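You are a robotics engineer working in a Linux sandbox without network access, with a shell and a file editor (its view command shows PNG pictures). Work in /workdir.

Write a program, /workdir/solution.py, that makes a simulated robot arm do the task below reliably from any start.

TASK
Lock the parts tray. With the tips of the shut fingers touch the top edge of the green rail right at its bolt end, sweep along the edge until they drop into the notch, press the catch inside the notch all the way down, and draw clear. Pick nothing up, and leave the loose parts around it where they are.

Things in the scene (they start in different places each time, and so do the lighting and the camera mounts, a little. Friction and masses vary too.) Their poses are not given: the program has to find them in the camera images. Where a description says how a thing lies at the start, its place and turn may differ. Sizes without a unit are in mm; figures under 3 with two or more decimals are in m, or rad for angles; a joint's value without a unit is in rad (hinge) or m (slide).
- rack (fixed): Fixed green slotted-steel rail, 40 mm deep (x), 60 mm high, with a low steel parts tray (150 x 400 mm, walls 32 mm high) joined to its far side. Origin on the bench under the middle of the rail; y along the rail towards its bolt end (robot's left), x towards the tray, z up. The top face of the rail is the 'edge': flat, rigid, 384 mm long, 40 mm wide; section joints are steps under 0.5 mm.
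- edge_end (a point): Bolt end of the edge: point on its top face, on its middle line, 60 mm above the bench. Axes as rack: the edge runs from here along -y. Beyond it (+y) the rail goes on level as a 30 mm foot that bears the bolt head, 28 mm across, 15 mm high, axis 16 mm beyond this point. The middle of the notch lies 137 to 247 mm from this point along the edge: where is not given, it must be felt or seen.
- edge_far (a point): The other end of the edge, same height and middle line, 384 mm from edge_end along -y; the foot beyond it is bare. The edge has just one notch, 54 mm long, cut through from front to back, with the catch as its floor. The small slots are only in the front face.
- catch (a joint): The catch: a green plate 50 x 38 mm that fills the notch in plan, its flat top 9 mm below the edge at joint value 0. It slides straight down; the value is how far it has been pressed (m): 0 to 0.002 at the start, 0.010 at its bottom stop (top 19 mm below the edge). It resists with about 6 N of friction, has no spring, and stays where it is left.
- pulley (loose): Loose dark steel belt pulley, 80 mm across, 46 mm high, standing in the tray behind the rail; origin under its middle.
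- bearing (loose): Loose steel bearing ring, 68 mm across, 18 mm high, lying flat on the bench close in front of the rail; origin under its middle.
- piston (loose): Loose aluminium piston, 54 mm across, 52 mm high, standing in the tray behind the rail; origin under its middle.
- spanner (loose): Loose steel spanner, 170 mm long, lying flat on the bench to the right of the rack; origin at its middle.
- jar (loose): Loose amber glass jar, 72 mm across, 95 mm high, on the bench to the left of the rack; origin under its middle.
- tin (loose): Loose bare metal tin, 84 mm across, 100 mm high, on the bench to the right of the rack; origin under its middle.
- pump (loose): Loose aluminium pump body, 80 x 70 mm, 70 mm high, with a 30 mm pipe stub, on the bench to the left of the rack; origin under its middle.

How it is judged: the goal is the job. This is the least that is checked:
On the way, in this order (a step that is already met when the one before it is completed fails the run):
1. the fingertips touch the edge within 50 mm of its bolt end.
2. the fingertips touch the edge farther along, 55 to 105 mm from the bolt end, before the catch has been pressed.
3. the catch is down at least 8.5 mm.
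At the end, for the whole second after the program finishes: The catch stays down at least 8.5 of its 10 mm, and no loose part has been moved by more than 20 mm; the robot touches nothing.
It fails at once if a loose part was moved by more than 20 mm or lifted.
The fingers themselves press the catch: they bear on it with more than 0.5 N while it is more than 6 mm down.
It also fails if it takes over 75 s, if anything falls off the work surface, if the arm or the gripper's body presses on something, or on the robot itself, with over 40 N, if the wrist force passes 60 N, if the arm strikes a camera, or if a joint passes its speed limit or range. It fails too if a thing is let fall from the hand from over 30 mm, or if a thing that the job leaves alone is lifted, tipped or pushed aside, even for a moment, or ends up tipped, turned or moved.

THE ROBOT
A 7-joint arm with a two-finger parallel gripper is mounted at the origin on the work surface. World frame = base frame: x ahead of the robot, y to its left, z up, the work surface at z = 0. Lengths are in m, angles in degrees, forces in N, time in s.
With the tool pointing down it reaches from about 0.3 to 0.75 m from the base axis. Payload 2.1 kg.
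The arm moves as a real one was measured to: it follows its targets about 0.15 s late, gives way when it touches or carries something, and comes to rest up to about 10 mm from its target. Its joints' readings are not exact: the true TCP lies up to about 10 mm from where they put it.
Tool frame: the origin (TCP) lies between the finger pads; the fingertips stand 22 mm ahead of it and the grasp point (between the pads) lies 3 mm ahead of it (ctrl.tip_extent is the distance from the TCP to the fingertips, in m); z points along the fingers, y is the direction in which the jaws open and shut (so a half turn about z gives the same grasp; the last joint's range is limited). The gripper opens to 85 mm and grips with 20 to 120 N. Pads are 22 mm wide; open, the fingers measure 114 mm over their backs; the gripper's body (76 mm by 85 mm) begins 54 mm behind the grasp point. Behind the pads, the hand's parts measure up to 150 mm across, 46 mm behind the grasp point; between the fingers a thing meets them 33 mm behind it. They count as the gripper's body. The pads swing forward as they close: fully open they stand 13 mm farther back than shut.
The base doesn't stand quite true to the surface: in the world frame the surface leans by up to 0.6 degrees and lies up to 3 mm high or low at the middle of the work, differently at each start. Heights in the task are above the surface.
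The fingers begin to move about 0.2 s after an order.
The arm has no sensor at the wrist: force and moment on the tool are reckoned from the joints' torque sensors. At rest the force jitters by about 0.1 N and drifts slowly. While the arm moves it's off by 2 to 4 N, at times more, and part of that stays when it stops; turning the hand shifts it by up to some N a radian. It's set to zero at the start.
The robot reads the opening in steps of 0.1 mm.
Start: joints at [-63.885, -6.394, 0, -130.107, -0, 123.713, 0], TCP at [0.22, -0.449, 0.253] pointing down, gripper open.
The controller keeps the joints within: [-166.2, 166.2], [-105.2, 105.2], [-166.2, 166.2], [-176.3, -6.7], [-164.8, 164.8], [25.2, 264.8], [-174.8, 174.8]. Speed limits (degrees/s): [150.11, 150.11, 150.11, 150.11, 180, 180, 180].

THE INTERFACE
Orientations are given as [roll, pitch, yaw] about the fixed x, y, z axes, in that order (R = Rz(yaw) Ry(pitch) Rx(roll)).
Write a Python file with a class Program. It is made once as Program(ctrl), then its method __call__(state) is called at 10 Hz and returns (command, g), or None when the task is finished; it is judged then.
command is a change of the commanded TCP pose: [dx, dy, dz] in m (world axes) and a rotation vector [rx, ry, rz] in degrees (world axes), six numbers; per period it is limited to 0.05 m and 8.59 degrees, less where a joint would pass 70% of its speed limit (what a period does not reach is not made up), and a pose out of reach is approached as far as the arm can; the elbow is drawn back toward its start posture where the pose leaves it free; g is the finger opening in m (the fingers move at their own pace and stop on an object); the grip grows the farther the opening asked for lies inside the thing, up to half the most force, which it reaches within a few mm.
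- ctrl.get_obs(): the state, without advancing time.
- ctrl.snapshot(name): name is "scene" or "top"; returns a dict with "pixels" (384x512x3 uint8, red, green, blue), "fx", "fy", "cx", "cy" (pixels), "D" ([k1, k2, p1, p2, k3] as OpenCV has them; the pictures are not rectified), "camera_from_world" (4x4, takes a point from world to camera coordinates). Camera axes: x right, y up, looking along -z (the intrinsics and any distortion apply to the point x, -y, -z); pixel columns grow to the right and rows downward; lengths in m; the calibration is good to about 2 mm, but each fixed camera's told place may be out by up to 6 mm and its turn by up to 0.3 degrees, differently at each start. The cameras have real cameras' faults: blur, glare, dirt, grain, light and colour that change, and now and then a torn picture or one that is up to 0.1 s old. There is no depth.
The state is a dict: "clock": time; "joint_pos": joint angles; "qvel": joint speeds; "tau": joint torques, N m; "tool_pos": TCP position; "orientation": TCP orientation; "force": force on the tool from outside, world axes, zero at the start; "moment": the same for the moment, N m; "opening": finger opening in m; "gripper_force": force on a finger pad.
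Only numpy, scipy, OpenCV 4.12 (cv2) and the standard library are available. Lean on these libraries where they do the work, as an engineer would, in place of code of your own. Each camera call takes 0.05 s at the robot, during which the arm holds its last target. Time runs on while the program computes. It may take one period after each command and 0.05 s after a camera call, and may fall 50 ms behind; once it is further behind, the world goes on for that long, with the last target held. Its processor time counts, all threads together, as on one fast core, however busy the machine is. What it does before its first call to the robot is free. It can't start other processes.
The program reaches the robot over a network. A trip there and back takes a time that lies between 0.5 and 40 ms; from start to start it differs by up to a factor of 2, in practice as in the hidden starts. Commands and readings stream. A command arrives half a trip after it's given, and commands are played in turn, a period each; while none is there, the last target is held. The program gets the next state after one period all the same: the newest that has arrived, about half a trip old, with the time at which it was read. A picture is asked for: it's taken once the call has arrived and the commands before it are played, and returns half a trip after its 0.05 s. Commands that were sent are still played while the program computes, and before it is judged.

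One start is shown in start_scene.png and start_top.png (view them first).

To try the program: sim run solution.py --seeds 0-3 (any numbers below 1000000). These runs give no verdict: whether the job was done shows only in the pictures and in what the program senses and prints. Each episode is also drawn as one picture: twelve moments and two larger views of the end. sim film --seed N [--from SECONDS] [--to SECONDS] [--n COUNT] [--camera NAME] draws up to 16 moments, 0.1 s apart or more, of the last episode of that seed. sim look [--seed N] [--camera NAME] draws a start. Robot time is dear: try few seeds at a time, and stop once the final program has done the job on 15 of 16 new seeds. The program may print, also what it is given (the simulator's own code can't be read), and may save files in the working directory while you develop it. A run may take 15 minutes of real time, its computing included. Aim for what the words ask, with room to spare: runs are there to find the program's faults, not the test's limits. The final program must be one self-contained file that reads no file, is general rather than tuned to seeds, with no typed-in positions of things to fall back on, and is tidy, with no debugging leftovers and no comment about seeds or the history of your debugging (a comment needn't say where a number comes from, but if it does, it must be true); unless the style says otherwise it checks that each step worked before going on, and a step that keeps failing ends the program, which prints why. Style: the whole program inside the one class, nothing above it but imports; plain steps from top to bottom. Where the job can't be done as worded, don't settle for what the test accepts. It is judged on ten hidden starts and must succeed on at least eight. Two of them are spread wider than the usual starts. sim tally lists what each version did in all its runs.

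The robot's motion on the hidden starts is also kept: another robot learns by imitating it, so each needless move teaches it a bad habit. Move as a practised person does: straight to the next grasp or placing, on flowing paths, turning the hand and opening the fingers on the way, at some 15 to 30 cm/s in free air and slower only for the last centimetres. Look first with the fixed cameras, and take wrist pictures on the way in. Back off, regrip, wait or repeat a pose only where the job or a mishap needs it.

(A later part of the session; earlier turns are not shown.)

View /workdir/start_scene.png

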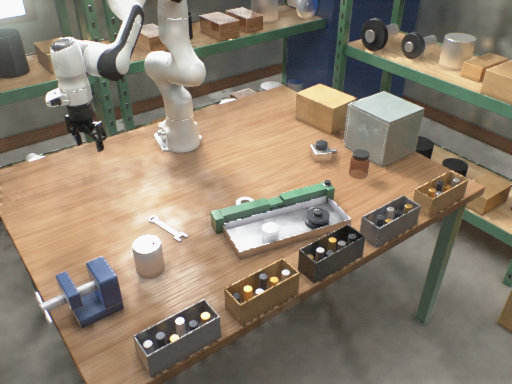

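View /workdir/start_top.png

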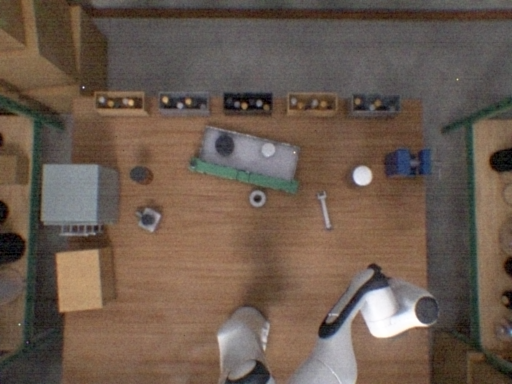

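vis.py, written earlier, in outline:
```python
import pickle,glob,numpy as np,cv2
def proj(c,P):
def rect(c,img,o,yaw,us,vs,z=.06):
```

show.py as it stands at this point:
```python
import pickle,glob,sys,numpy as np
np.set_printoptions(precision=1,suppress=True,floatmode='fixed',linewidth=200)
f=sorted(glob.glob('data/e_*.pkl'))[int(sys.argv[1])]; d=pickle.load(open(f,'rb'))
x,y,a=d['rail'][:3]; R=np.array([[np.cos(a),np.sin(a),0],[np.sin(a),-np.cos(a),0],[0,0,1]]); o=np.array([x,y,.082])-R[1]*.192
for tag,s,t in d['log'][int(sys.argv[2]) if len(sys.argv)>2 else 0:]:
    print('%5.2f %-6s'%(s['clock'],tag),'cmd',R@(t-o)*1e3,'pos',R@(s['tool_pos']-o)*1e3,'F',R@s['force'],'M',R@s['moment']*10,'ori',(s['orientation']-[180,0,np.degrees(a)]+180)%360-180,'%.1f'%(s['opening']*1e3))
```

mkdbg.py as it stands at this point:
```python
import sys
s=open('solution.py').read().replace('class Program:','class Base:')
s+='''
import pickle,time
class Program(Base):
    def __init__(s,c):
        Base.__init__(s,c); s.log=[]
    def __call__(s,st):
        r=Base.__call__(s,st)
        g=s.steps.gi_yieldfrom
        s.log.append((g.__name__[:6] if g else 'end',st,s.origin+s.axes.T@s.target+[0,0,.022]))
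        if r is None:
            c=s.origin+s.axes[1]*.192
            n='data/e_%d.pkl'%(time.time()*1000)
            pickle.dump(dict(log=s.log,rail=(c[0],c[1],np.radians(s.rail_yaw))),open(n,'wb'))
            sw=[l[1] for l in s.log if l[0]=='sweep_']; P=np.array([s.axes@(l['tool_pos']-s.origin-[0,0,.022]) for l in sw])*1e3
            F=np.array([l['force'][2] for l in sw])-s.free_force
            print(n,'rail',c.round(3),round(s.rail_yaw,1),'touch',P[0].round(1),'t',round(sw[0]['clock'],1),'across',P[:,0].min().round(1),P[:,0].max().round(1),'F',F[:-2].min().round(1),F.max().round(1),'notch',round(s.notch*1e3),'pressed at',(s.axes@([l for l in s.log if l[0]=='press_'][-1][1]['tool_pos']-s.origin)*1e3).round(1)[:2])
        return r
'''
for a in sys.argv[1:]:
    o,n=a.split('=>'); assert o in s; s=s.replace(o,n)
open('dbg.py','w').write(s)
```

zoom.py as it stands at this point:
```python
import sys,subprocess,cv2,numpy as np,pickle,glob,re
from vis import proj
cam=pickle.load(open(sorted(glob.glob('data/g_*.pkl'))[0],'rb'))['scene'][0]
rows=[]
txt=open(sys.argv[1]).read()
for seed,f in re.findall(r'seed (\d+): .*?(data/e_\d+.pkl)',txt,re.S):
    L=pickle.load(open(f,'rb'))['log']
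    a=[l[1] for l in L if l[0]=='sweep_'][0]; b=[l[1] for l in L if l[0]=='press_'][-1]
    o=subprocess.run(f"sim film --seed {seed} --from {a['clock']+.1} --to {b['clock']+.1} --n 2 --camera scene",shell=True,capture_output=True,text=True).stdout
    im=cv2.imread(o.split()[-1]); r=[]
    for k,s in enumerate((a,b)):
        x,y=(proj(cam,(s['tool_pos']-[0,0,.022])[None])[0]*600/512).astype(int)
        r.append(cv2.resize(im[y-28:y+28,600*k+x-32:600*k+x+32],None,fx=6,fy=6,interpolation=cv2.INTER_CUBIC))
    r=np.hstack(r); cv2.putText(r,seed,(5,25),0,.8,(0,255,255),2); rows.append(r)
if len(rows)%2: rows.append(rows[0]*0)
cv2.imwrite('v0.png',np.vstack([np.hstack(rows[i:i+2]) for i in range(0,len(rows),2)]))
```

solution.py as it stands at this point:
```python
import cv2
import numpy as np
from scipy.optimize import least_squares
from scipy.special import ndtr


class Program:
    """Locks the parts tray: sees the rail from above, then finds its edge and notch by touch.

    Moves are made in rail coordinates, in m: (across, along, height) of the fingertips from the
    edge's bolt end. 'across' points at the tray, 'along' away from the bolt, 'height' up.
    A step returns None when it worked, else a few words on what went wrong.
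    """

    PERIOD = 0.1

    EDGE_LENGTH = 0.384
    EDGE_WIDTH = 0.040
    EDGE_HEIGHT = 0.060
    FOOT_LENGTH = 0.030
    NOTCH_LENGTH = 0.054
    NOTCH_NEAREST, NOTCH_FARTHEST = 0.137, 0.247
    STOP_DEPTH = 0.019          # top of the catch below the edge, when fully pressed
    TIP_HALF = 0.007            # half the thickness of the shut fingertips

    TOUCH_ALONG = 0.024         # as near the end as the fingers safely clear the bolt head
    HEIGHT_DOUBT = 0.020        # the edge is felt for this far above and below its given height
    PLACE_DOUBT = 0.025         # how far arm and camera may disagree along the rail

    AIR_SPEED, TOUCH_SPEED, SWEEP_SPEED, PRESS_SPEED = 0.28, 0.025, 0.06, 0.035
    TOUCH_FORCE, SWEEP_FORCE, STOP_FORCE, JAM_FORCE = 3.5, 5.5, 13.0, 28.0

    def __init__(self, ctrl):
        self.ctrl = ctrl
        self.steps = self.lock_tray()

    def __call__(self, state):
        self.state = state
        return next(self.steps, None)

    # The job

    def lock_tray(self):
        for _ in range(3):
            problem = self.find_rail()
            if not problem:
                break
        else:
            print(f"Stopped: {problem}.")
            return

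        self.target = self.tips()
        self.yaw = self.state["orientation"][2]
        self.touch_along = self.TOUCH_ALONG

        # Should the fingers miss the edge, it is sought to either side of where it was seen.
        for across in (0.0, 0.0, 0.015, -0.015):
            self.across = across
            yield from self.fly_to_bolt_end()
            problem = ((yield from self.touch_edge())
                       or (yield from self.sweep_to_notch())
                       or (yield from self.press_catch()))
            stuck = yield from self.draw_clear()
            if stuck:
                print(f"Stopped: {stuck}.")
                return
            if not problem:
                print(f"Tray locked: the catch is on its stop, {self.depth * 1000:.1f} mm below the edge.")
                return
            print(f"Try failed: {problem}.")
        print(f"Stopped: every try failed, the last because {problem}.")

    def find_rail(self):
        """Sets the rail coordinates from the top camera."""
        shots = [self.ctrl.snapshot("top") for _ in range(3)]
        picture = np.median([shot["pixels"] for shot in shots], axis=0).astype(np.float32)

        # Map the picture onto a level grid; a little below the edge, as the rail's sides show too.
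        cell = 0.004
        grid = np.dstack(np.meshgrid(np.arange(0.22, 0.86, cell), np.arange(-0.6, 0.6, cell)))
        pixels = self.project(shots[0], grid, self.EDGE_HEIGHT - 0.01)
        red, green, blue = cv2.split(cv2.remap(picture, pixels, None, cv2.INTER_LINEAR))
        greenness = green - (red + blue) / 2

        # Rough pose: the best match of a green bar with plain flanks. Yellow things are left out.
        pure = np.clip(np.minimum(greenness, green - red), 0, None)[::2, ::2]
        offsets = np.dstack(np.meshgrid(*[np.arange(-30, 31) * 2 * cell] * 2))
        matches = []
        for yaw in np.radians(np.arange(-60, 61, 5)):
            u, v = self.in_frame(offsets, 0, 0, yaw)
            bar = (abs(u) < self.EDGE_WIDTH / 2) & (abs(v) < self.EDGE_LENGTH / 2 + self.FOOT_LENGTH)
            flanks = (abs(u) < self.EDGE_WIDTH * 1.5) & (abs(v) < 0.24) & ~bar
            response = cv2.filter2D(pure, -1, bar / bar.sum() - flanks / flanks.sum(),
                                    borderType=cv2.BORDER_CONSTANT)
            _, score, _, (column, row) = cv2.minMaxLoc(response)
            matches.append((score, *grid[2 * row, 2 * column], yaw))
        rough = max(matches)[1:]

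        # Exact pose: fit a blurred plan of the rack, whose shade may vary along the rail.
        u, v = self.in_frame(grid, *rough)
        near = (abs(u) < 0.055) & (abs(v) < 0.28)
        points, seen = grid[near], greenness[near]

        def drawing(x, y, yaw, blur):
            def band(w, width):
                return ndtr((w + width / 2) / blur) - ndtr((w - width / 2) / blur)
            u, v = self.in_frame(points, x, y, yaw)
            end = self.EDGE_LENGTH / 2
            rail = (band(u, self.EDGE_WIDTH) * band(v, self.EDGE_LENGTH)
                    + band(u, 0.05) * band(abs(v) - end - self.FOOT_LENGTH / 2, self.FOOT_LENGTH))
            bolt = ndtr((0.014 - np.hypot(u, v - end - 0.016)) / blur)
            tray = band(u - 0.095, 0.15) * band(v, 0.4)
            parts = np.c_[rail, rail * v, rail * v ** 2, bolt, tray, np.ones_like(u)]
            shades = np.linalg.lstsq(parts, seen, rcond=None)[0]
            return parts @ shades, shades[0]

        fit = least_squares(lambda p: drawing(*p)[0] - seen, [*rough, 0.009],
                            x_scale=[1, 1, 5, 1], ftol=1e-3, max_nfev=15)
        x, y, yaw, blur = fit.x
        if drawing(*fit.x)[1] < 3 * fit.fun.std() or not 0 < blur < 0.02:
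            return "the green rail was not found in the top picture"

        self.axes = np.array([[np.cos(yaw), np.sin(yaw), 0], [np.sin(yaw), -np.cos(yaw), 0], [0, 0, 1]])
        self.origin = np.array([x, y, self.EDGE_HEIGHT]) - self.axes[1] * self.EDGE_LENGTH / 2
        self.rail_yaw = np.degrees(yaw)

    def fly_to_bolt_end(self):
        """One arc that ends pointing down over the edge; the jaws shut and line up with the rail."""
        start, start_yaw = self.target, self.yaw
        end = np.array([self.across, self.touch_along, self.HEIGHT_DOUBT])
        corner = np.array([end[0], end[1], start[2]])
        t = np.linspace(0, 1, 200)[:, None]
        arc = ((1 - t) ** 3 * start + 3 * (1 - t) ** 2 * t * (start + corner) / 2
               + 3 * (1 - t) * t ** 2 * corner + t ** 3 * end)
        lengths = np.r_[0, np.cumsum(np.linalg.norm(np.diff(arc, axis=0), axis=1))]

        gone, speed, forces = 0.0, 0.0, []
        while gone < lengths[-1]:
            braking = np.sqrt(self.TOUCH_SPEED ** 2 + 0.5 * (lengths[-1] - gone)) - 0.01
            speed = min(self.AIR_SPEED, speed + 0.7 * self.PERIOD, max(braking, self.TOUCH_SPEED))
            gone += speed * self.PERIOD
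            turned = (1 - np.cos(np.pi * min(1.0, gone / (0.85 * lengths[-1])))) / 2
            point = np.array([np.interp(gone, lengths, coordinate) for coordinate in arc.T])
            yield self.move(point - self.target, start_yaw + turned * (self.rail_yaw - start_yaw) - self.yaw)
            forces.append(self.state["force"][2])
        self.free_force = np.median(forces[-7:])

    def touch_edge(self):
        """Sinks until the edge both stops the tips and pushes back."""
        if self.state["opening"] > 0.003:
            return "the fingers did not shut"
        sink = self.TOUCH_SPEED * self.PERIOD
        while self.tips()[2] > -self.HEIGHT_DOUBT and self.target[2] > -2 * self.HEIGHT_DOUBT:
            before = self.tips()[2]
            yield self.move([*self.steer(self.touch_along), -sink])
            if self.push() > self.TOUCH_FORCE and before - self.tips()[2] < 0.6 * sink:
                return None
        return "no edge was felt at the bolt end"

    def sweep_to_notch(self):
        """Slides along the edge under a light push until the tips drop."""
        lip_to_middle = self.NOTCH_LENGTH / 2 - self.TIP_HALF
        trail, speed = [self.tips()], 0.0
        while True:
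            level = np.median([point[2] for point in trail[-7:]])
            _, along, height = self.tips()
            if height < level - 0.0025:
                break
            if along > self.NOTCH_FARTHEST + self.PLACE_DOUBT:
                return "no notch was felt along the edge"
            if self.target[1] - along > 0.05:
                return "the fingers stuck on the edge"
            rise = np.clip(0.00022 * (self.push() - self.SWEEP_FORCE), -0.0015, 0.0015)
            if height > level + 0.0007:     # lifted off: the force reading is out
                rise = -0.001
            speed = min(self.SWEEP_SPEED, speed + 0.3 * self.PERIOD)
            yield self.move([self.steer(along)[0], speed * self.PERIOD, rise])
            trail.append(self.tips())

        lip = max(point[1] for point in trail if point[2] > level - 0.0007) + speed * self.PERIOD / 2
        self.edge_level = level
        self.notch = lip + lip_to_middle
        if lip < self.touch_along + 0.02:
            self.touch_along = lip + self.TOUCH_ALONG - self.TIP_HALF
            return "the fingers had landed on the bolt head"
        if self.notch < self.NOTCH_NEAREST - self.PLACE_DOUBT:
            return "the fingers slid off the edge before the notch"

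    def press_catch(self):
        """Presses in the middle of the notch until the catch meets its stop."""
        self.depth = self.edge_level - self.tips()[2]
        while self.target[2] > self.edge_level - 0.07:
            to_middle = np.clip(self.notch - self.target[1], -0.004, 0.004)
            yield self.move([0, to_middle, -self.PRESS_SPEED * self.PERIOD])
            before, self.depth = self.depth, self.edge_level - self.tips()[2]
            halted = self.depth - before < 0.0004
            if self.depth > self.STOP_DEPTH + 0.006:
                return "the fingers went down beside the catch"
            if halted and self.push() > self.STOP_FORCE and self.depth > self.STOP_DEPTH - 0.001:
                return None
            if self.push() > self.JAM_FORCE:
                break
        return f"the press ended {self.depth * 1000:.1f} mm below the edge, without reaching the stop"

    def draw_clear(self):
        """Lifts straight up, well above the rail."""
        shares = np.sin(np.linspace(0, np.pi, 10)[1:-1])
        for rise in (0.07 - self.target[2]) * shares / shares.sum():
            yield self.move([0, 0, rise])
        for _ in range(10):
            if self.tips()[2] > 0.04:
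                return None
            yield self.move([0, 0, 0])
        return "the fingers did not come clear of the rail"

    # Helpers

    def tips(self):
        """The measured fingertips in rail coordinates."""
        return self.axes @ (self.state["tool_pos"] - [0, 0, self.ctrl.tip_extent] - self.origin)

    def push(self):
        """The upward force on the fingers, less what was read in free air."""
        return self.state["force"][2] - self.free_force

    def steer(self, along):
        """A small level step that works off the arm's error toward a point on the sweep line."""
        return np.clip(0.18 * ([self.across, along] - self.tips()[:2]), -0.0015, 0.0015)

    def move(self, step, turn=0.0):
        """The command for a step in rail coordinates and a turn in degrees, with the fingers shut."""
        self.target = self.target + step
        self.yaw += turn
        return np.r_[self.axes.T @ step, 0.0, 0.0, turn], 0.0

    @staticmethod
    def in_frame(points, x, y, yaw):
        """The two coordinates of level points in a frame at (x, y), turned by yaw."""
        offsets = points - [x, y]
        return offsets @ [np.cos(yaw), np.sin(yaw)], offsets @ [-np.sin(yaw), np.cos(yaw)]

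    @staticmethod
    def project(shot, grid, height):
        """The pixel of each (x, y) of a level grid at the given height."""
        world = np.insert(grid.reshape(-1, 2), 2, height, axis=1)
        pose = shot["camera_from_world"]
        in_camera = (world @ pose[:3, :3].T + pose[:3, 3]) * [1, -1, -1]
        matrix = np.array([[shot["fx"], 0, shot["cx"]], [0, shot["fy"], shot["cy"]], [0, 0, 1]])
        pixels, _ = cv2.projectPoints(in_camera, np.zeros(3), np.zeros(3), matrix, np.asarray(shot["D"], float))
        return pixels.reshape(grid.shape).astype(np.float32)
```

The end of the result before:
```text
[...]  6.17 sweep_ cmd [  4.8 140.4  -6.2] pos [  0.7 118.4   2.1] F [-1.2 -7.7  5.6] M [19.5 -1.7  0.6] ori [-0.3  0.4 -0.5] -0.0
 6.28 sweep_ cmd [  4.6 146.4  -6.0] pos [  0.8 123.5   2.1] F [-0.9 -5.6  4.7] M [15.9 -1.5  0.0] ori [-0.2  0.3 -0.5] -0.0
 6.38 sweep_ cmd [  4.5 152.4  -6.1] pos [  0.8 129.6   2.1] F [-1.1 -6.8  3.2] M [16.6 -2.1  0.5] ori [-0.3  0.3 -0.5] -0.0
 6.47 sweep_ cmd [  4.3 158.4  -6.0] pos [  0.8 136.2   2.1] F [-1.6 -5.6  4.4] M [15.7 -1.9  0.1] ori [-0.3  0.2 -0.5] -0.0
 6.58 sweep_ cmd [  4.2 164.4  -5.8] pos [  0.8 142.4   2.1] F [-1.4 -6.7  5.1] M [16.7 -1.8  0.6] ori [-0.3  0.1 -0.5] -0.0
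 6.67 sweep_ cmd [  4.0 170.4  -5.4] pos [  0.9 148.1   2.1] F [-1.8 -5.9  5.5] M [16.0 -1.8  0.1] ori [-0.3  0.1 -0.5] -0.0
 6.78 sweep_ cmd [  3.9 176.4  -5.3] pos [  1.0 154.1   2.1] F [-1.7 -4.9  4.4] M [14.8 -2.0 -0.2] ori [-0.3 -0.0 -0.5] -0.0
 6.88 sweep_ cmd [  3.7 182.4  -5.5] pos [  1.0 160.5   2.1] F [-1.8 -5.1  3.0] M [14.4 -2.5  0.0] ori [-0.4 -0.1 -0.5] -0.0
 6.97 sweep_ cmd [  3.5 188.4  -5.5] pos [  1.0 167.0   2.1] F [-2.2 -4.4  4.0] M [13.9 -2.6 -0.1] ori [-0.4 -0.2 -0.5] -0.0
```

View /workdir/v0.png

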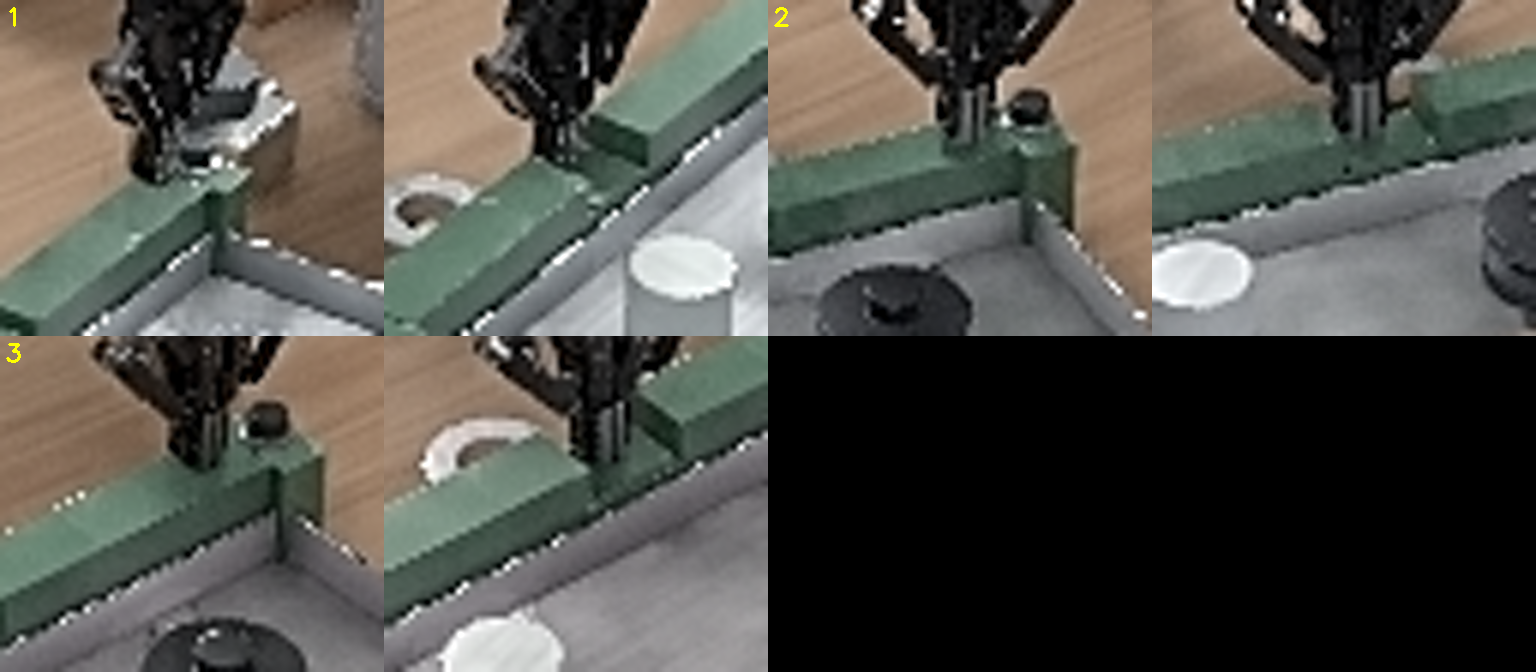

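```bash
cd /workdir; python - <<'E'
s=open('solution.py').read()
def R(a,b):
    global s
    assert a in s,a
    s=s.replace(a,b)
R("""            rise = np.clip(0.00022 * (self.push() - self.SWEEP_FORCE), -0.0015, 0.0015)
""","""            # Ease off only slowly: the push falls by itself once the tips begin to slide.
            rise = np.clip(0.00022 * (self.push() - self.SWEEP_FORCE), -0.0015, 0.0004)
""")
R("0.28, 0.025, 0.06, 0.035","0.28, 0.022, 0.06, 0.035")
R("3.5, 5.5, 13.0","3.5, 6.0, 13.0")
R("yield self.move([0, to_middle,","yield self.move([self.steer(self.notch)[0], to_middle,")
open('solution.py','w').write(s)
s=open('mkdbg.py').read()
R("dict(log=s.log,","dict(log=s.log,cam=s.ctrl.snapshot('scene'),")
open('mkdbg.py','w').write(s)
E
cat > lat.py <<'E'
# rectify clean film frames on the edge plane, after aligning the rail's outline in the picture
import sys,subprocess,cv2,numpy as np,pickle,re
from vis import proj
rows=[]
for seed,f in re.findall(r'seed (\d+): .*?(data/e_\d+.pkl)',open(sys.argv[1]).read(),re.S):
    d=pickle.load(open(f,'rb')); L=d['log']; cam=d['cam']
    x,y,a=d['rail']; A=np.array([[np.cos(a),np.sin(a),0],[np.sin(a),-np.cos(a),0],[0,0,1]]); o=np.array([x,y,.06])-A[1]*.192
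    sw=[l[1] for l in L if l[0]=='sweep_']; s0,s1=sw[0],sw[12]
    out=subprocess.run(f"sim film --seed {seed} --from {s0['clock']} --to {s1['clock']} --n 2 --camera scene",shell=True,capture_output=True,text=True).stdout
    im=cv2.imread(out.split()[-1]); P=lambda q:(proj(cam,o+np.asarray(q,float)@A)+.5)*600/512-.5
    fr=[im[:,:600],im[:,600:]]
    g=fr[0].astype(np.float32); g=((g[...,1]>g[...,2]*1.08+2)&(g[...,1]>g[...,0]*1.03)).astype(np.float32)
    M=np.zeros((1800,2400),np.uint8)
    def box(u,v0,v1,z0,z1,val):
        cv2.fillConvexPoly(M,cv2.convexHull(((P([[uu,v,z] for uu in u for v in (v0,v1) for z in (z0,z1)])+.5)*4-.5).round().astype(np.int32)),val)
    box((-.02,.02),0,.384,-.028,0,1);box((-.025,.025),-.03,0,-.05,0,1);box((-.025,.025),.384,.414,-.06,0,1)
    M=M.astype(np.float32); c=P([[0,.192,0]])[0].astype(int)*4
    G=cv2.resize(g,None,fx=4,fy=4); T=M[c[1]-250:c[1]+250,c[0]-380:c[0]+380]
    r=cv2.matchTemplate(G[c[1]-290:c[1]+290,c[0]-420:c[0]+420],T,cv2.TM_CCORR); sh=(np.array(cv2.minMaxLoc(r)[3])-40)/4
    row=[]
    for s,F in zip((s0,s1),fr):
        p=A@(s['tool_pos']-o); v0=.02 if s is s0 else p[1]
        V,U=np.meshgrid(v0+np.arange(.05,-.05,-.00025),np.arange(-.05,.04,.00025))
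        z=cv2.remap(F,(P(np.dstack([U,V,0*U]))+sh).astype(np.float32),None,cv2.INTER_CUBIC)
        px=lambda u,v:(int((v0+.05-v)*4000),int((u+.05)*4000))
        for u in(-.02,.02): cv2.line(z,px(u,1),px(u,0),(255,255,0),1)
        cv2.line(z,px(-.02,0),px(.02,0),(255,255,0),1)
        cv2.rectangle(z,px(p[0]-.011,p[1]-.007),px(p[0]+.011,p[1]+.007),(0,0,255),1); row.append(z)
    row=np.hstack(row); cv2.putText(row,seed,(5,25),0,.8,(0,255,255),2); rows.append(row)
if len(rows)%2: rows.append(rows[0]*0)
cv2.imwrite('v0.png',np.vstack([np.hstack(rows[i:i+2]) for i in range(0,len(rows),2)]))
E
python mkdbg.py; sim run dbg.py --seeds 3-8 | tee r.txt | grep -v drawn; python lat.py r.txt
```

View /workdir/v0.png

```text
seed 3: ran (10.32 s, 0.12 s of it while the program computed)
  peaks (forces smoothed over 0.04 s; joint_speed as a share of its limit): {'wrist_N': 20.01, 'joint_speed': 0.22}
  printed:
    Tray locked: the catch is on its stop, 19.1 mm below the edge.
    data/e_1799220822366.pkl rail [ 0.598 -0.146  0.06 ] 2.9 touch [ 0.3 25.4  2.5] t 4.4 across 0.3 1.3 F 1.7 13.7 notch 202 pressed at [ -2.4 202.6]
seed 4: ran (11.38 s, 0.17 s of it while the program computed)
  peaks (forces smoothed over 0.04 s; joint_speed as a share of its limit): {'wrist_N': 22.05, 'joint_speed': 0.28}
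  printed:
    Tray locked: the catch is on its stop, 18.9 mm below the edge.
    data/e_1799220826179.pkl rail [0.507 0.116 0.06 ] -14.6 touch [ 0.9 25.   6.7] t 4.9 across -1.2 7.0 F 4.1 12.5 notch 210 pressed at [ -4.5 214. ]
seed 5: ran (11.38 s, 0.17 s of it while the program computed)
  peaks (forces smoothed over 0.04 s; joint_speed as a share of its limit): {'wrist_N': 22.36, 'joint_speed': 0.26}
  printed:
    Tray locked: the catch is on its stop, 19.3 mm below the edge.
    data/e_1799220825383.pkl rail [0.566 0.051 0.06 ] -7.5 touch [ 0.5 24.8  5.5] t 4.9 across -1.1 8.1 F 4.3 13.8 notch 207 pressed at [ -5.6 210.6]
seed 6: ran (10.82 s, 0.12 s of it while the program computed)
  peaks (forces smoothed over 0.04 s; joint_speed as a share of its limit): {'wrist_N': 19.29, 'joint_speed': 0.26}
  printed:
    Tray locked: the catch is on its stop, 19.1 mm below the edge.
    data/e_1799220825718.pkl rail [0.621 0.07  0.06 ] -4.5 touch [ 0.3 24.7  7. ] t 4.9 across -1.3 8.3 F 5.1 10.6 notch 185 pressed at [ -4.3 188.4]
seed 7: ran (16.11 s, 0.1 s of it while the program computed)
  peaks (forces smoothed over 0.04 s; joint_speed as a share of its limit): {'wrist_N': 18.29, 'joint_speed': 0.25}
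  printed:
    Try failed: the press ended 19.6 mm below the edge, without reaching the stop.
    Tray locked: the catch is on its stop, 19.3 mm below the edge.
    data/e_1799220842331.pkl rail [ 0.61  -0.036  0.06 ] -9.3 touch [ 0.3 25.3  7.7] t 4.6 across -1.5 8.6 F -0.1 13.3 notch 156 pressed at [ -6.1 159. ]
seed 8: ran (11.11 s)
  peaks (forces smoothed over 0.04 s; joint_speed as a share of its limit): {'wrist_N': 25.41, 'joint_speed': 0.27}
  printed:
    Tray locked: the catch is on its stop, 18.9 mm below the edge.
    data/e_1799220840676.pkl rail [0.495 0.075 0.06 ] 10.0 touch [ 0.2 24.6  3.3] t 4.8 across -3.2 9.0 F 4.9 15.7 notch 206 pressed at [ -5.6 208.9]
6 run
```

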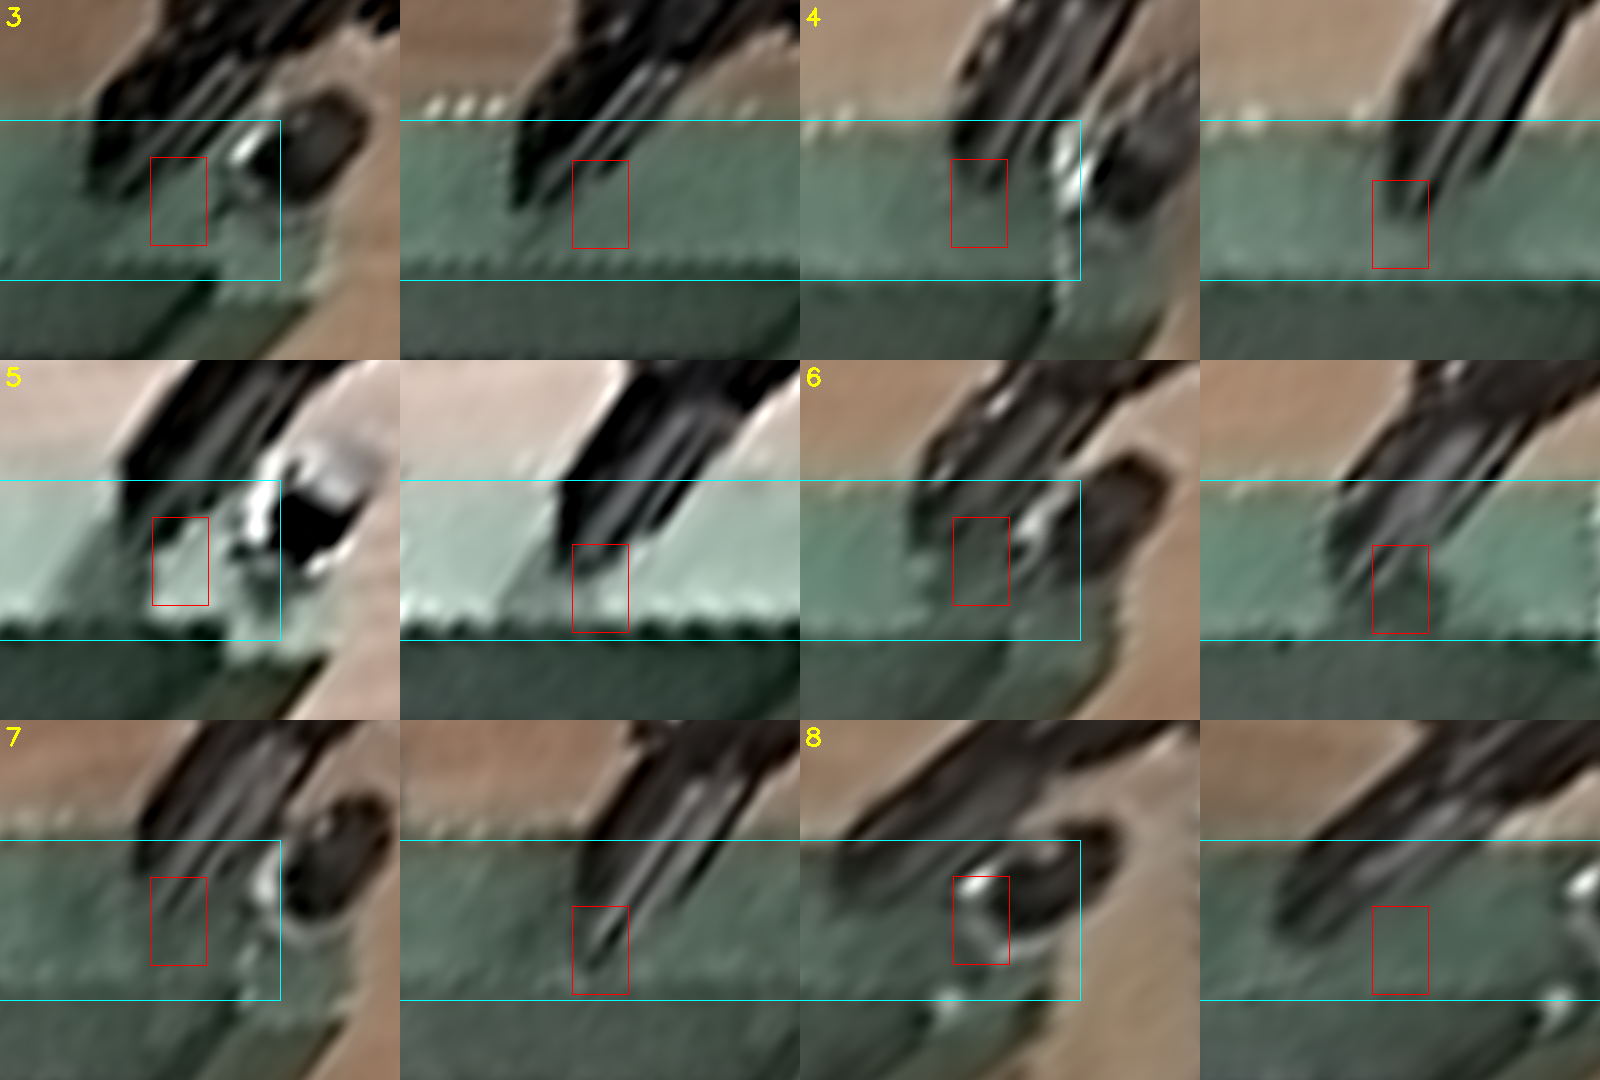

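```bash
cd /workdir; python - <<'E'
import glob,os
fs=sorted(glob.glob('data/e_*.pkl')); i=fs.index('data/e_1799220842331.pkl')
os.system(f'python show.py {i} 40 | cut -c1-100| head -85')
E
```

```text
 4.26 touch_ cmd [ 6.3 20.0  4.6] pos [-1.6 27.0 11.9] F [-2.5  0.8  0.4] M [-0.4 -2.7  0.7] ori [-0
 4.36 touch_ cmd [ 6.5 19.6  2.4] pos [-0.8 26.3  9.5] F [-1.9 -0.1  1.0] M [ 0.8 -1.8  0.8] ori [-0
 4.46 touch_ cmd [ 6.5 19.3  0.2] pos [-0.3 25.7  7.7] F [-6.8  1.7  8.9] M [ -6.2 -18.8   0.9] ori 
 4.56 sweep_ cmd [ 6.4 22.3  0.6] pos [ 0.3 25.3  7.7] F [-5.5  1.6  9.4] M [ -5.7 -13.8   1.0] ori 
 4.66 sweep_ cmd [ 6.4 28.3  1.0] pos [ 0.3 25.3  7.5] F [-8.4  1.1 14.5] M [ -5.6 -21.7   1.5] ori 
 4.76 sweep_ cmd [ 6.3 34.3  1.4] pos [ 0.3 25.5  7.5] F [-7.7 -0.7 13.5] M [  0.5 -19.3   1.4] ori 
 4.86 sweep_ cmd [ 6.3 40.3  1.8] pos [ 0.4 25.9  7.5] F [-6.9 -4.8 12.9] M [ 11.8 -16.6   1.5] ori 
 4.96 sweep_ cmd [ 6.2 46.3  2.2] pos [ 0.4 26.3  7.5] F [-5.8 -7.6 11.4] M [ 21.0 -14.3   0.8] ori 
 5.06 sweep_ cmd [ 6.1 52.3  2.6] pos [ 0.7 27.0  7.5] F [-6.0 -8.7 11.0] M [ 24.3 -13.8   0.5] ori 
 5.16 sweep_ cmd [ 5.6 58.3  3.0] pos [ 2.4 30.6  7.5] F [ -6.4 -10.3   9.8] M [ 26.1 -13.8   1.8] o
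 5.26 sweep_ cmd [ 4.7 64.3  3.4] pos [ 4.9 36.9  7.5] F [-5.7 -8.6  9.0] M [ 23.7 -11.5   1.5] ori 
 5.36 sweep_ cmd [ 3.5 70.3  3.8] pos [ 6.9 43.6  7.4] F [-4.0 -8.3  8.2] M [22.7 -7.8  1.2] ori [ 0
 5.46 sweep_ cmd [ 2.1 76.3  4.0] pos [ 8.0 50.1  7.4] F [-1.7 -8.5  6.9] M [21.6 -4.1  1.0] ori [ 0
 5.56 sweep_ cmd [ 0.6 82.3  4.0] pos [ 8.4 56.7  7.3] F [-3.5 -8.6  6.2] M [21.0 -4.7  2.2] ori [ 0
 5.66 sweep_ cmd [-0.9 88.3  4.1] pos [ 8.2 63.3  7.3] F [ 0.0 -6.1  7.0] M [18.0  0.9  0.0] ori [-0
 5.76 sweep_ cmd [-2.3 94.3  4.5] pos [ 7.5 69.9  7.2] F [-0.5 -8.5  7.7] M [20.8  1.1  1.8] ori [-0
 5.86 sweep_ cmd [ -3.4 100.3   4.4] pos [ 6.5 76.6  7.1] F [-0.7 -8.2  6.0] M [19.2  0.6  1.9] ori 
 5.96 sweep_ cmd [ -4.4 106.3   4.4] pos [ 5.3 83.3  7.1] F [-1.6 -5.8  5.9] M [16.1 -0.1  1.4] ori 
 6.06 sweep_ cmd [ -5.1 112.3   4.2] pos [ 4.1 89.8  7.0] F [-0.7 -6.9  5.6] M [17.2  0.8  1.6] ori 
 6.16 sweep_ cmd [ -5.6 118.3   4.1] pos [ 2.8 96.1  6.9] F [-0.0 -7.1  5.5] M [17.4  1.4  1.3] ori 
 6.26 sweep_ cmd [ -6.0 124.3   4.1] pos [  1.8 102.0   6.9] F [-0.5 -7.1  6.1] M [17.6  1.0  1.4] o
 6.36 sweep_ cmd [ -6.1 130.3   4.2] pos [  0.9 107.9   6.8] F [-1.7 -7.3  6.9] M [18.3 -0.0  2.0] o
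 6.46 sweep_ cmd [ -6.1 136.3   4.4] pos [  0.1 114.1   6.7] F [-0.1 -5.8  7.0] M [16.2  1.6  0.4] o
 6.56 sweep_ cmd [ -6.0 142.3   4.7] pos [ -0.6 121.0   6.5] F [-0.9 -7.8  7.6] M [21.7  0.1  1.1] o
 6.66 sweep_ cmd [ -5.8 148.3   4.9] pos [ -1.1 127.2   6.4] F [ 0.9 -7.1  7.1] M [17.5  2.5  0.8] o
 6.76 sweep_ cmd [ -5.6 154.3   3.8] pos [ -1.5 133.9   6.2] F [-0.6 -2.2  1.2] M [ 3.0 -0.8  0.8] o
 6.86 press_ cmd [ -4.9 156.9   0.3] pos [ -3.5 144.7   3.2] F [-0.6 -1.3  0.6] M [ 2.1 -0.4  1.0] o
 6.96 press_ cmd [ -4.1 156.9  -3.2] pos [ -4.7 154.6   0.4] F [-2.1  1.8  0.3] M [-1.2 -2.2  0.4] o
 7.06 press_ cmd [ -3.2 156.9  -6.7] pos [ -4.9 159.6  -1.0] F [-1.6  0.0 -0.0] M [ 0.6 -1.9  1.1] o
 7.16 press_ cmd [ -2.2 156.9 -10.2] pos [ -5.6 160.2  -2.2] F [-1.2 -1.1  0.9] M [ 2.0 -0.9  0.9] o
 7.26 press_ cmd [ -1.1 156.9 -13.7] pos [ -6.0 160.1  -3.2] F [-3.8 -0.7  7.0] M [ 1.1 -6.8  1.3] o
 7.36 press_ cmd [ -0.0 156.9 -17.2] pos [ -6.1 160.2  -3.3] F [-2.9 -1.0  7.0] M [ 1.0 -5.1  1.4] o
 7.46 press_ cmd [  1.1 156.9 -20.7] pos [ -6.1 160.1  -3.8] F [-2.7 -1.5  7.9] M [ 1.7 -5.3  1.6] o
 7.56 press_ cmd [  2.2 156.9 -24.2] pos [ -6.1 160.1  -6.0] F [-3.4  0.1  8.4] M [-0.3 -6.3  0.9] o
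 7.66 press_ cmd [  3.3 156.9 -27.7] pos [ -6.0 160.1  -9.5] F [-2.2 -0.9  8.4] M [ 0.9 -5.2  0.8] o
 7.76 draw_c cmd [  3.3 156.9 -21.8] pos [ -5.8 160.0 -13.1] F [-12.3   0.4  31.0] M [ -3.0 -32.0   
 7.86 draw_c cmd [  3.3 156.9 -10.7] pos [ -5.7 160.0 -12.9] F [-8.9 -0.3 14.8] M [ -1.1 -23.0   1.5
 7.96 draw_c cmd [  3.3 156.9   4.2] pos [ -5.5 160.0 -12.7] F [-9.8 -0.1 13.5] M [ -1.4 -24.7   1.6
 8.06 draw_c cmd [  3.3 156.9  21.2] pos [ -4.9 159.9 -12.1] F [-1.1 -0.7 -0.7] M [ 1.2 -1.2  0.6] o
 8.16 draw_c cmd [  3.3 156.9  38.1] pos [  1.3 158.9  -6.7] F [-2.0  0.1 -2.6] M [-0.4 -3.4  0.8] o
 8.26 draw_c cmd [  3.3 156.9  53.0] pos [  9.0 157.8   5.5] F [-1.8  0.3 -1.9] M [-0.4 -3.1  0.9] o
 8.36 draw_c cmd [  3.3 156.9  64.1] pos [ 12.2 157.6  23.0] F [ 0.3 -1.6 -0.2] M [ 2.2 -0.3  0.9] o
 8.46 draw_c cmd [  3.3 156.9  70.0] pos [ 12.3 157.9  42.3] F [-1.1 -0.3 -0.6] M [-0.0 -2.6  0.8] o
 8.56 fly_to cmd [  3.1 149.9  70.0] pos [ 10.8 158.4  58.2] F [-0.3 -0.1  1.1] M [ 0.4 -1.0  0.2] o
 8.66 fly_to cmd [  2.7 135.9  69.9] pos [  9.1 158.7  67.7] F [-1.8  0.4  0.1] M [-0.7 -3.1  0.8] o
 8.76 fly_to cmd [  2.2 114.9  69.5] pos [  7.9 156.2  70.0] F [-0.9  1.4  0.4] M [-1.1 -1.6  0.4] o
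 8.86 fly_to cmd [ 1.7 91.8 68.0] pos [  5.9 146.9  69.7] F [ 0.3  1.2 -0.4] M [-1.1 -0.5  0.1] ori 
 8.96 fly_to cmd [ 1.2 71.4 65.1] pos [  2.8 128.5  69.9] F [-0.9 -0.0  1.2] M [ 0.9 -0.9  1.1] ori 
 9.06 fly_to cmd [ 0.7 54.0 60.2] pos [ -0.1 103.2  70.2] F [-0.7 -1.3 -1.0] M [ 0.9 -1.9  0.9] ori 
 9.16 fly_to cmd [ 0.4 40.3 52.9] pos [-2.5 78.3 68.9] F [-1.6 -1.8  1.4] M [ 2.4 -1.9  1.1] ori [ 0
 9.26 fly_to cmd [ 0.2 31.0 43.9] pos [-4.0 58.9 64.9] F [-3.2 -0.0  0.0] M [-0.3 -4.2  1.0] ori [ 0
 9.36 fly_to cmd [ 0.1 26.3 34.6] pos [-5.0 45.3 58.2] F [-2.2  0.9  0.4] M [-1.0 -2.8  0.1] ori [ 0
 9.46 fly_to cmd [ 0.0 24.5 26.9] pos [-6.1 35.9 49.4] F [-1.8 -0.7  2.3] M [ 1.8 -1.2  0.9] ori [ 0
 9.56 fly_to cmd [ 0.0 24.0 21.7] pos [-7.5 30.2 39.7] F [-1.4 -2.5  0.1] M [ 2.8 -1.6  1.6] ori [0.
 9.66 fly_to cmd [-0.0 24.0 20.0] pos [-8.4 27.8 30.7] F [-1.4 -0.0  2.1] M [ 1.1 -0.4  0.4] ori [0.
 9.76 touch_ cmd [ 1.4 23.4 17.8] pos [-7.9 27.2 23.9] F [-1.6 -0.2  1.3] M [ 1.2 -0.9  0.9] ori [0.
 9.86 touch_ cmd [ 2.7 22.9 15.6] pos [-7.3 26.9 20.2] F [-1.1  0.2  1.2] M [ 0.6 -0.4  0.4] ori [0.
 9.96 touch_ cmd [ 3.9 22.4 13.4] pos [-6.4 26.6 19.3] F [-1.0 -0.7  1.6] M [ 1.7 -0.4  0.8] ori [0.
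10.06 touch_ cmd [ 4.8 22.0 11.2] pos [-5.3 26.3 18.9] F [-0.8 -1.1  2.1] M [2.2 0.1 0.7] ori [0.1 1
10.16 touch_ cmd [ 5.6 21.6  9.0] pos [-4.3 26.1 17.4] F [-1.9 -1.1  0.2] M [ 1.5 -2.1  1.4] ori [0.
10.26 touch_ cmd [ 6.2 21.3  6.8] pos [-3.4 25.9 14.8] F [-2.5 -1.3 -0.2] M [ 1.5 -3.0  1.8] ori [0.
10.36 touch_ cmd [ 6.7 21.1  4.6] pos [-2.4 25.5 12.1] F [-1.2  0.4  0.3] M [-0.2 -1.1  0.2] ori [0.
10.46 touch_ cmd [ 7.0 20.9  2.4] pos [-1.6 25.1  9.6] F [-2.3 -2.0  0.8] M [ 3.0 -2.3  2.0] ori [0.
10.56 touch_ cmd [ 7.1 20.7  0.2] pos [-0.9 24.7  8.0] F [-7.0  0.5  4.0] M [ -3.3 -15.2   1.9] ori 
10.66 sweep_ cmd [ 7.2 23.7 -0.1] pos [-0.2 24.4  7.9] F [-5.4  0.3  5.9] M [ -2.5 -12.7   1.4] ori 
10.76 sweep_ cmd [ 7.2 29.7  0.2] pos [-0.2 24.5  7.9] F [-6.3  0.2  8.5] M [ -1.5 -14.7   1.4] ori 
10.86 sweep_ cmd [ 7.2 35.7  0.6] pos [-0.2 24.7  7.9] F [-7.4 -2.1  9.3] M [  5.0 -17.7   1.4] ori 
10.96 sweep_ cmd [ 7.2 41.7  1.0] pos [-0.1 24.9  7.8] F [-8.0 -5.5  9.0] M [ 13.3 -19.5   1.5] ori 
11.06 sweep_ cmd [ 7.2 47.7  1.3] pos [-0.0 25.2  7.8] F [-8.1 -8.6  9.0] M [ 20.9 -20.6   1.4] ori 
11.16 sweep_ cmd [ 7.1 53.7  1.5] pos [ 1.1 27.8  7.8] F [-4.3 -8.4  8.1] M [21.0 -9.3  1.1] ori [0.
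11.26 sweep_ cmd [ 6.4 59.7  1.6] pos [ 3.8 34.6  7.7] F [-3.9 -7.3  7.7] M [20.7 -9.5  0.4] ori [-0
11.36 sweep_ cmd [ 5.3 65.7  1.9] pos [ 5.9 40.3  7.6] F [-2.8 -8.1  8.7] M [23.6 -9.0 -0.3] ori [-0
11.46 sweep_ cmd [ 4.0 71.7  2.1] pos [ 7.1 44.3  7.5] F [-1.6 -8.7  8.1] M [24.1 -6.1 -0.3] ori [ 0
11.56 sweep_ cmd [ 2.6 77.7  2.2] pos [ 8.0 49.5  7.5] F [-2.1 -7.7  7.6] M [22.4 -5.0  0.0] ori [ 0
11.66 sweep_ cmd [ 1.1 83.7  2.5] pos [ 8.5 56.1  7.4] F [-1.2 -9.1  8.6] M [23.9 -2.1  1.0] ori [ 0
11.76 sweep_ cmd [-0.4 89.7  2.8] pos [ 8.6 63.2  7.3] F [-1.1 -9.3  8.7] M [23.9 -0.7  1.4] ori [ 0
11.86 sweep_ cmd [-1.9 95.7  2.8] pos [ 8.1 70.1  7.3] F [-2.1 -8.9  6.9] M [22.0 -1.7  2.0] ori [-0
11.96 sweep_ cmd [ -3.2 101.7   2.5] pos [ 7.2 76.8  7.2] F [ 0.1 -7.8  5.8] M [19.8  1.0  1.0] ori 
12.06 sweep_ cmd [ -4.3 107.7   2.4] pos [ 6.1 83.3  7.1] F [-0.1 -6.5  7.2] M [18.9  1.8  0.5] ori 
12.16 sweep_ cmd [ -5.2 113.7   2.5] pos [ 4.9 89.4  7.0] F [ 0.6 -7.8  7.6] M [20.5  2.9  0.8] ori 
12.26 sweep_ cmd [ -5.8 119.7   2.3] pos [ 3.8 95.3  6.9] F [ 2.1 -7.8  6.4] M [20.0  4.0  0.2] ori 
12.36 sweep_ cmd [ -6.3 125.7   2.4] pos [  2.6 101.5   6.9] F [-0.7 -7.6  7.5] M [20.2  1.2  1.4] o
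12.46 sweep_ cmd [ -6.6 131.7   2.5] pos [  1.6 107.6   6.8] F [-1.0 -7.1  7.6] M [19.4  0.9  1.1] o
12.56 sweep_ cmd [ -6.7 137.7   2.3] pos [  0.7 113.9   6.7] F [-1.2 -8.4  6.5] M [20.1 -0.1  2.1] o
12.66 sweep_ cmd [ -6.7 143.7   2.5] pos [ -0.2 120.8   6.5] F [  0.5 -10.2   8.1] M [24.4  2.3  1.8
```

```bash
cd /workdir; python - <<'E'
s=open('solution.py').read()
def R(a,b):
    global s
    assert a in s,a
    s=s.replace(a,b)
R("if self.push() > self.JAM_FORCE:","if halted and self.push() > self.JAM_FORCE:")
R("0.28, 0.022, 0.06, 0.035","0.28, 0.022, 0.06, 0.03")
R("if height < level - 0.0025:","if height < level - 0.0017:")
R('''        """A small level step that works off the arm's error toward a point on the sweep line."""
        return np.clip(0.18 * ([self.across, along] - self.tips()[:2]), -0.0015, 0.0015)
''','''        """A small level step toward a point on the sweep line, leaning against the arm's error."""
        aim = np.array([self.across, along])
        return np.clip(aim + 0.8 * (aim - self.tips()[:2]) - self.target[:2], -0.0015, 0.0015)
''')
R('''    TOUCH_ALONG = 0.024 ''','''    SHORT_REACH = 0.008         # over the rail the tips stand this much less far ahead than read
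    TOUCH_ALONG = 0.025 ''')
R('''        return self.axes @ (self.state["tool_pos"] - [0, 0, self.ctrl.tip_extent] - self.origin)''',
'''        return self.axes @ (self.state["tool_pos"] - [self.SHORT_REACH, 0, self.ctrl.tip_extent] - self.origin)''')
open('solution.py','w').write(s)
s=open('mkdbg.py').read()
s=s.replace("-s.origin-[0,0,.022]","-s.origin-[.008,0,.022]").replace("['tool_pos']-s.origin)","['tool_pos']-s.origin-[.008,0,0])")
open('mkdbg.py','w').write(s)
s=open('lat.py').read()
R("p=A@(s['tool_pos']-o)","p=A@(s['tool_pos']-o-[.008,0,0])")
open('lat.py','w').write(s)
E
python mkdbg.py; sim run dbg.py --seeds 9-14 | tee r.txt | grep -v -e drawn -e printed; python lat.py r.txt
```

View /workdir/v0.png

```text
seed 9: ran (10.03 s, 0.23 s of it while the program computed)
  peaks (forces smoothed over 0.04 s; joint_speed as a share of its limit): {'wrist_N': 19.65, 'joint_speed': 0.23}
    Tray locked: the catch is on its stop, 18.9 mm below the edge.
    data/e_1799220914133.pkl rail [ 0.64  -0.075  0.06 ] 9.6 touch [-3.1 26.1  2.7] t 4.8 across -3.4 -2.0 F 3.1 13.0 notch 154 pressed at [ -5. 156.]
seed 10: ran (11.64 s, 0.23 s of it while the program computed)
  peaks (forces smoothed over 0.04 s; joint_speed as a share of its limit): {'wrist_N': 19.67, 'joint_speed': 0.24}
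    Tray locked: the catch is on its stop, 19.1 mm below the edge.
    data/e_1799220914243.pkl rail [ 0.566 -0.059  0.06 ] -12.1 touch [-2.7 26.9  5.8] t 4.7 across -2.7 4.0 F 4.3 10.1 notch 242 pressed at [ -2.8 244.6]
seed 11: ran (10.8 s, 0.29 s of it while the program computed)
  peaks (forces smoothed over 0.04 s; joint_speed as a share of its limit): {'wrist_N': 17.3, 'joint_speed': 0.26}
    Tray locked: the catch is on its stop, 19.3 mm below the edge.
    data/e_1799220914654.pkl rail [0.602 0.05  0.06 ] -15.4 touch [-2.3 27.6  1.7] t 5.3 across -2.3 4.0 F 4.4 12.7 notch 152 pressed at [1.000e-01 1.531e+02]
seed 12: ran (11.98 s, 0.17 s of it while the program computed)
  peaks (forces smoothed over 0.04 s; joint_speed as a share of its limit): {'wrist_N': 18.53, 'joint_speed': 0.27}
    Tray locked: the catch is on its stop, 19.1 mm below the edge.
    data/e_1799220915406.pkl rail [0.575 0.101 0.06 ] -11.1 touch [-1.7 28.6  5. ] t 5.1 across -1.7 3.9 F 4.7 11.7 notch 230 pressed at [ -0.5 234.4]
seed 13: ran (10.38 s, 0.07 s of it while the program computed)
  peaks (forces smoothed over 0.04 s; joint_speed as a share of its limit): {'wrist_N': 19.78, 'joint_speed': 0.27}
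    Tray locked: the catch is on its stop, 19.4 mm below the edge.
    data/e_1799220930479.pkl rail [0.489 0.089 0.06 ] -8.2 touch [-1.7 28.   4.9] t 4.8 across -1.7 4.6 F 3.6 10.9 notch 158 pressed at [ -0.6 159.5]
seed 14: ran (10.72 s, 0.12 s of it while the program computed)
  peaks (forces smoothed over 0.04 s; joint_speed as a share of its limit): {'wrist_N': 19.25, 'joint_speed': 0.23}
    Tray locked: the catch is on its stop, 18.8 mm below the edge.
    data/e_1799220931624.pkl rail [ 0.604 -0.07   0.06 ] 12.8 touch [-3.2 26.5  3.6] t 4.6 across -3.2 -0.3 F 2.2 14.8 notch 196 pressed at [ -1.4 200.9]
6 run
```

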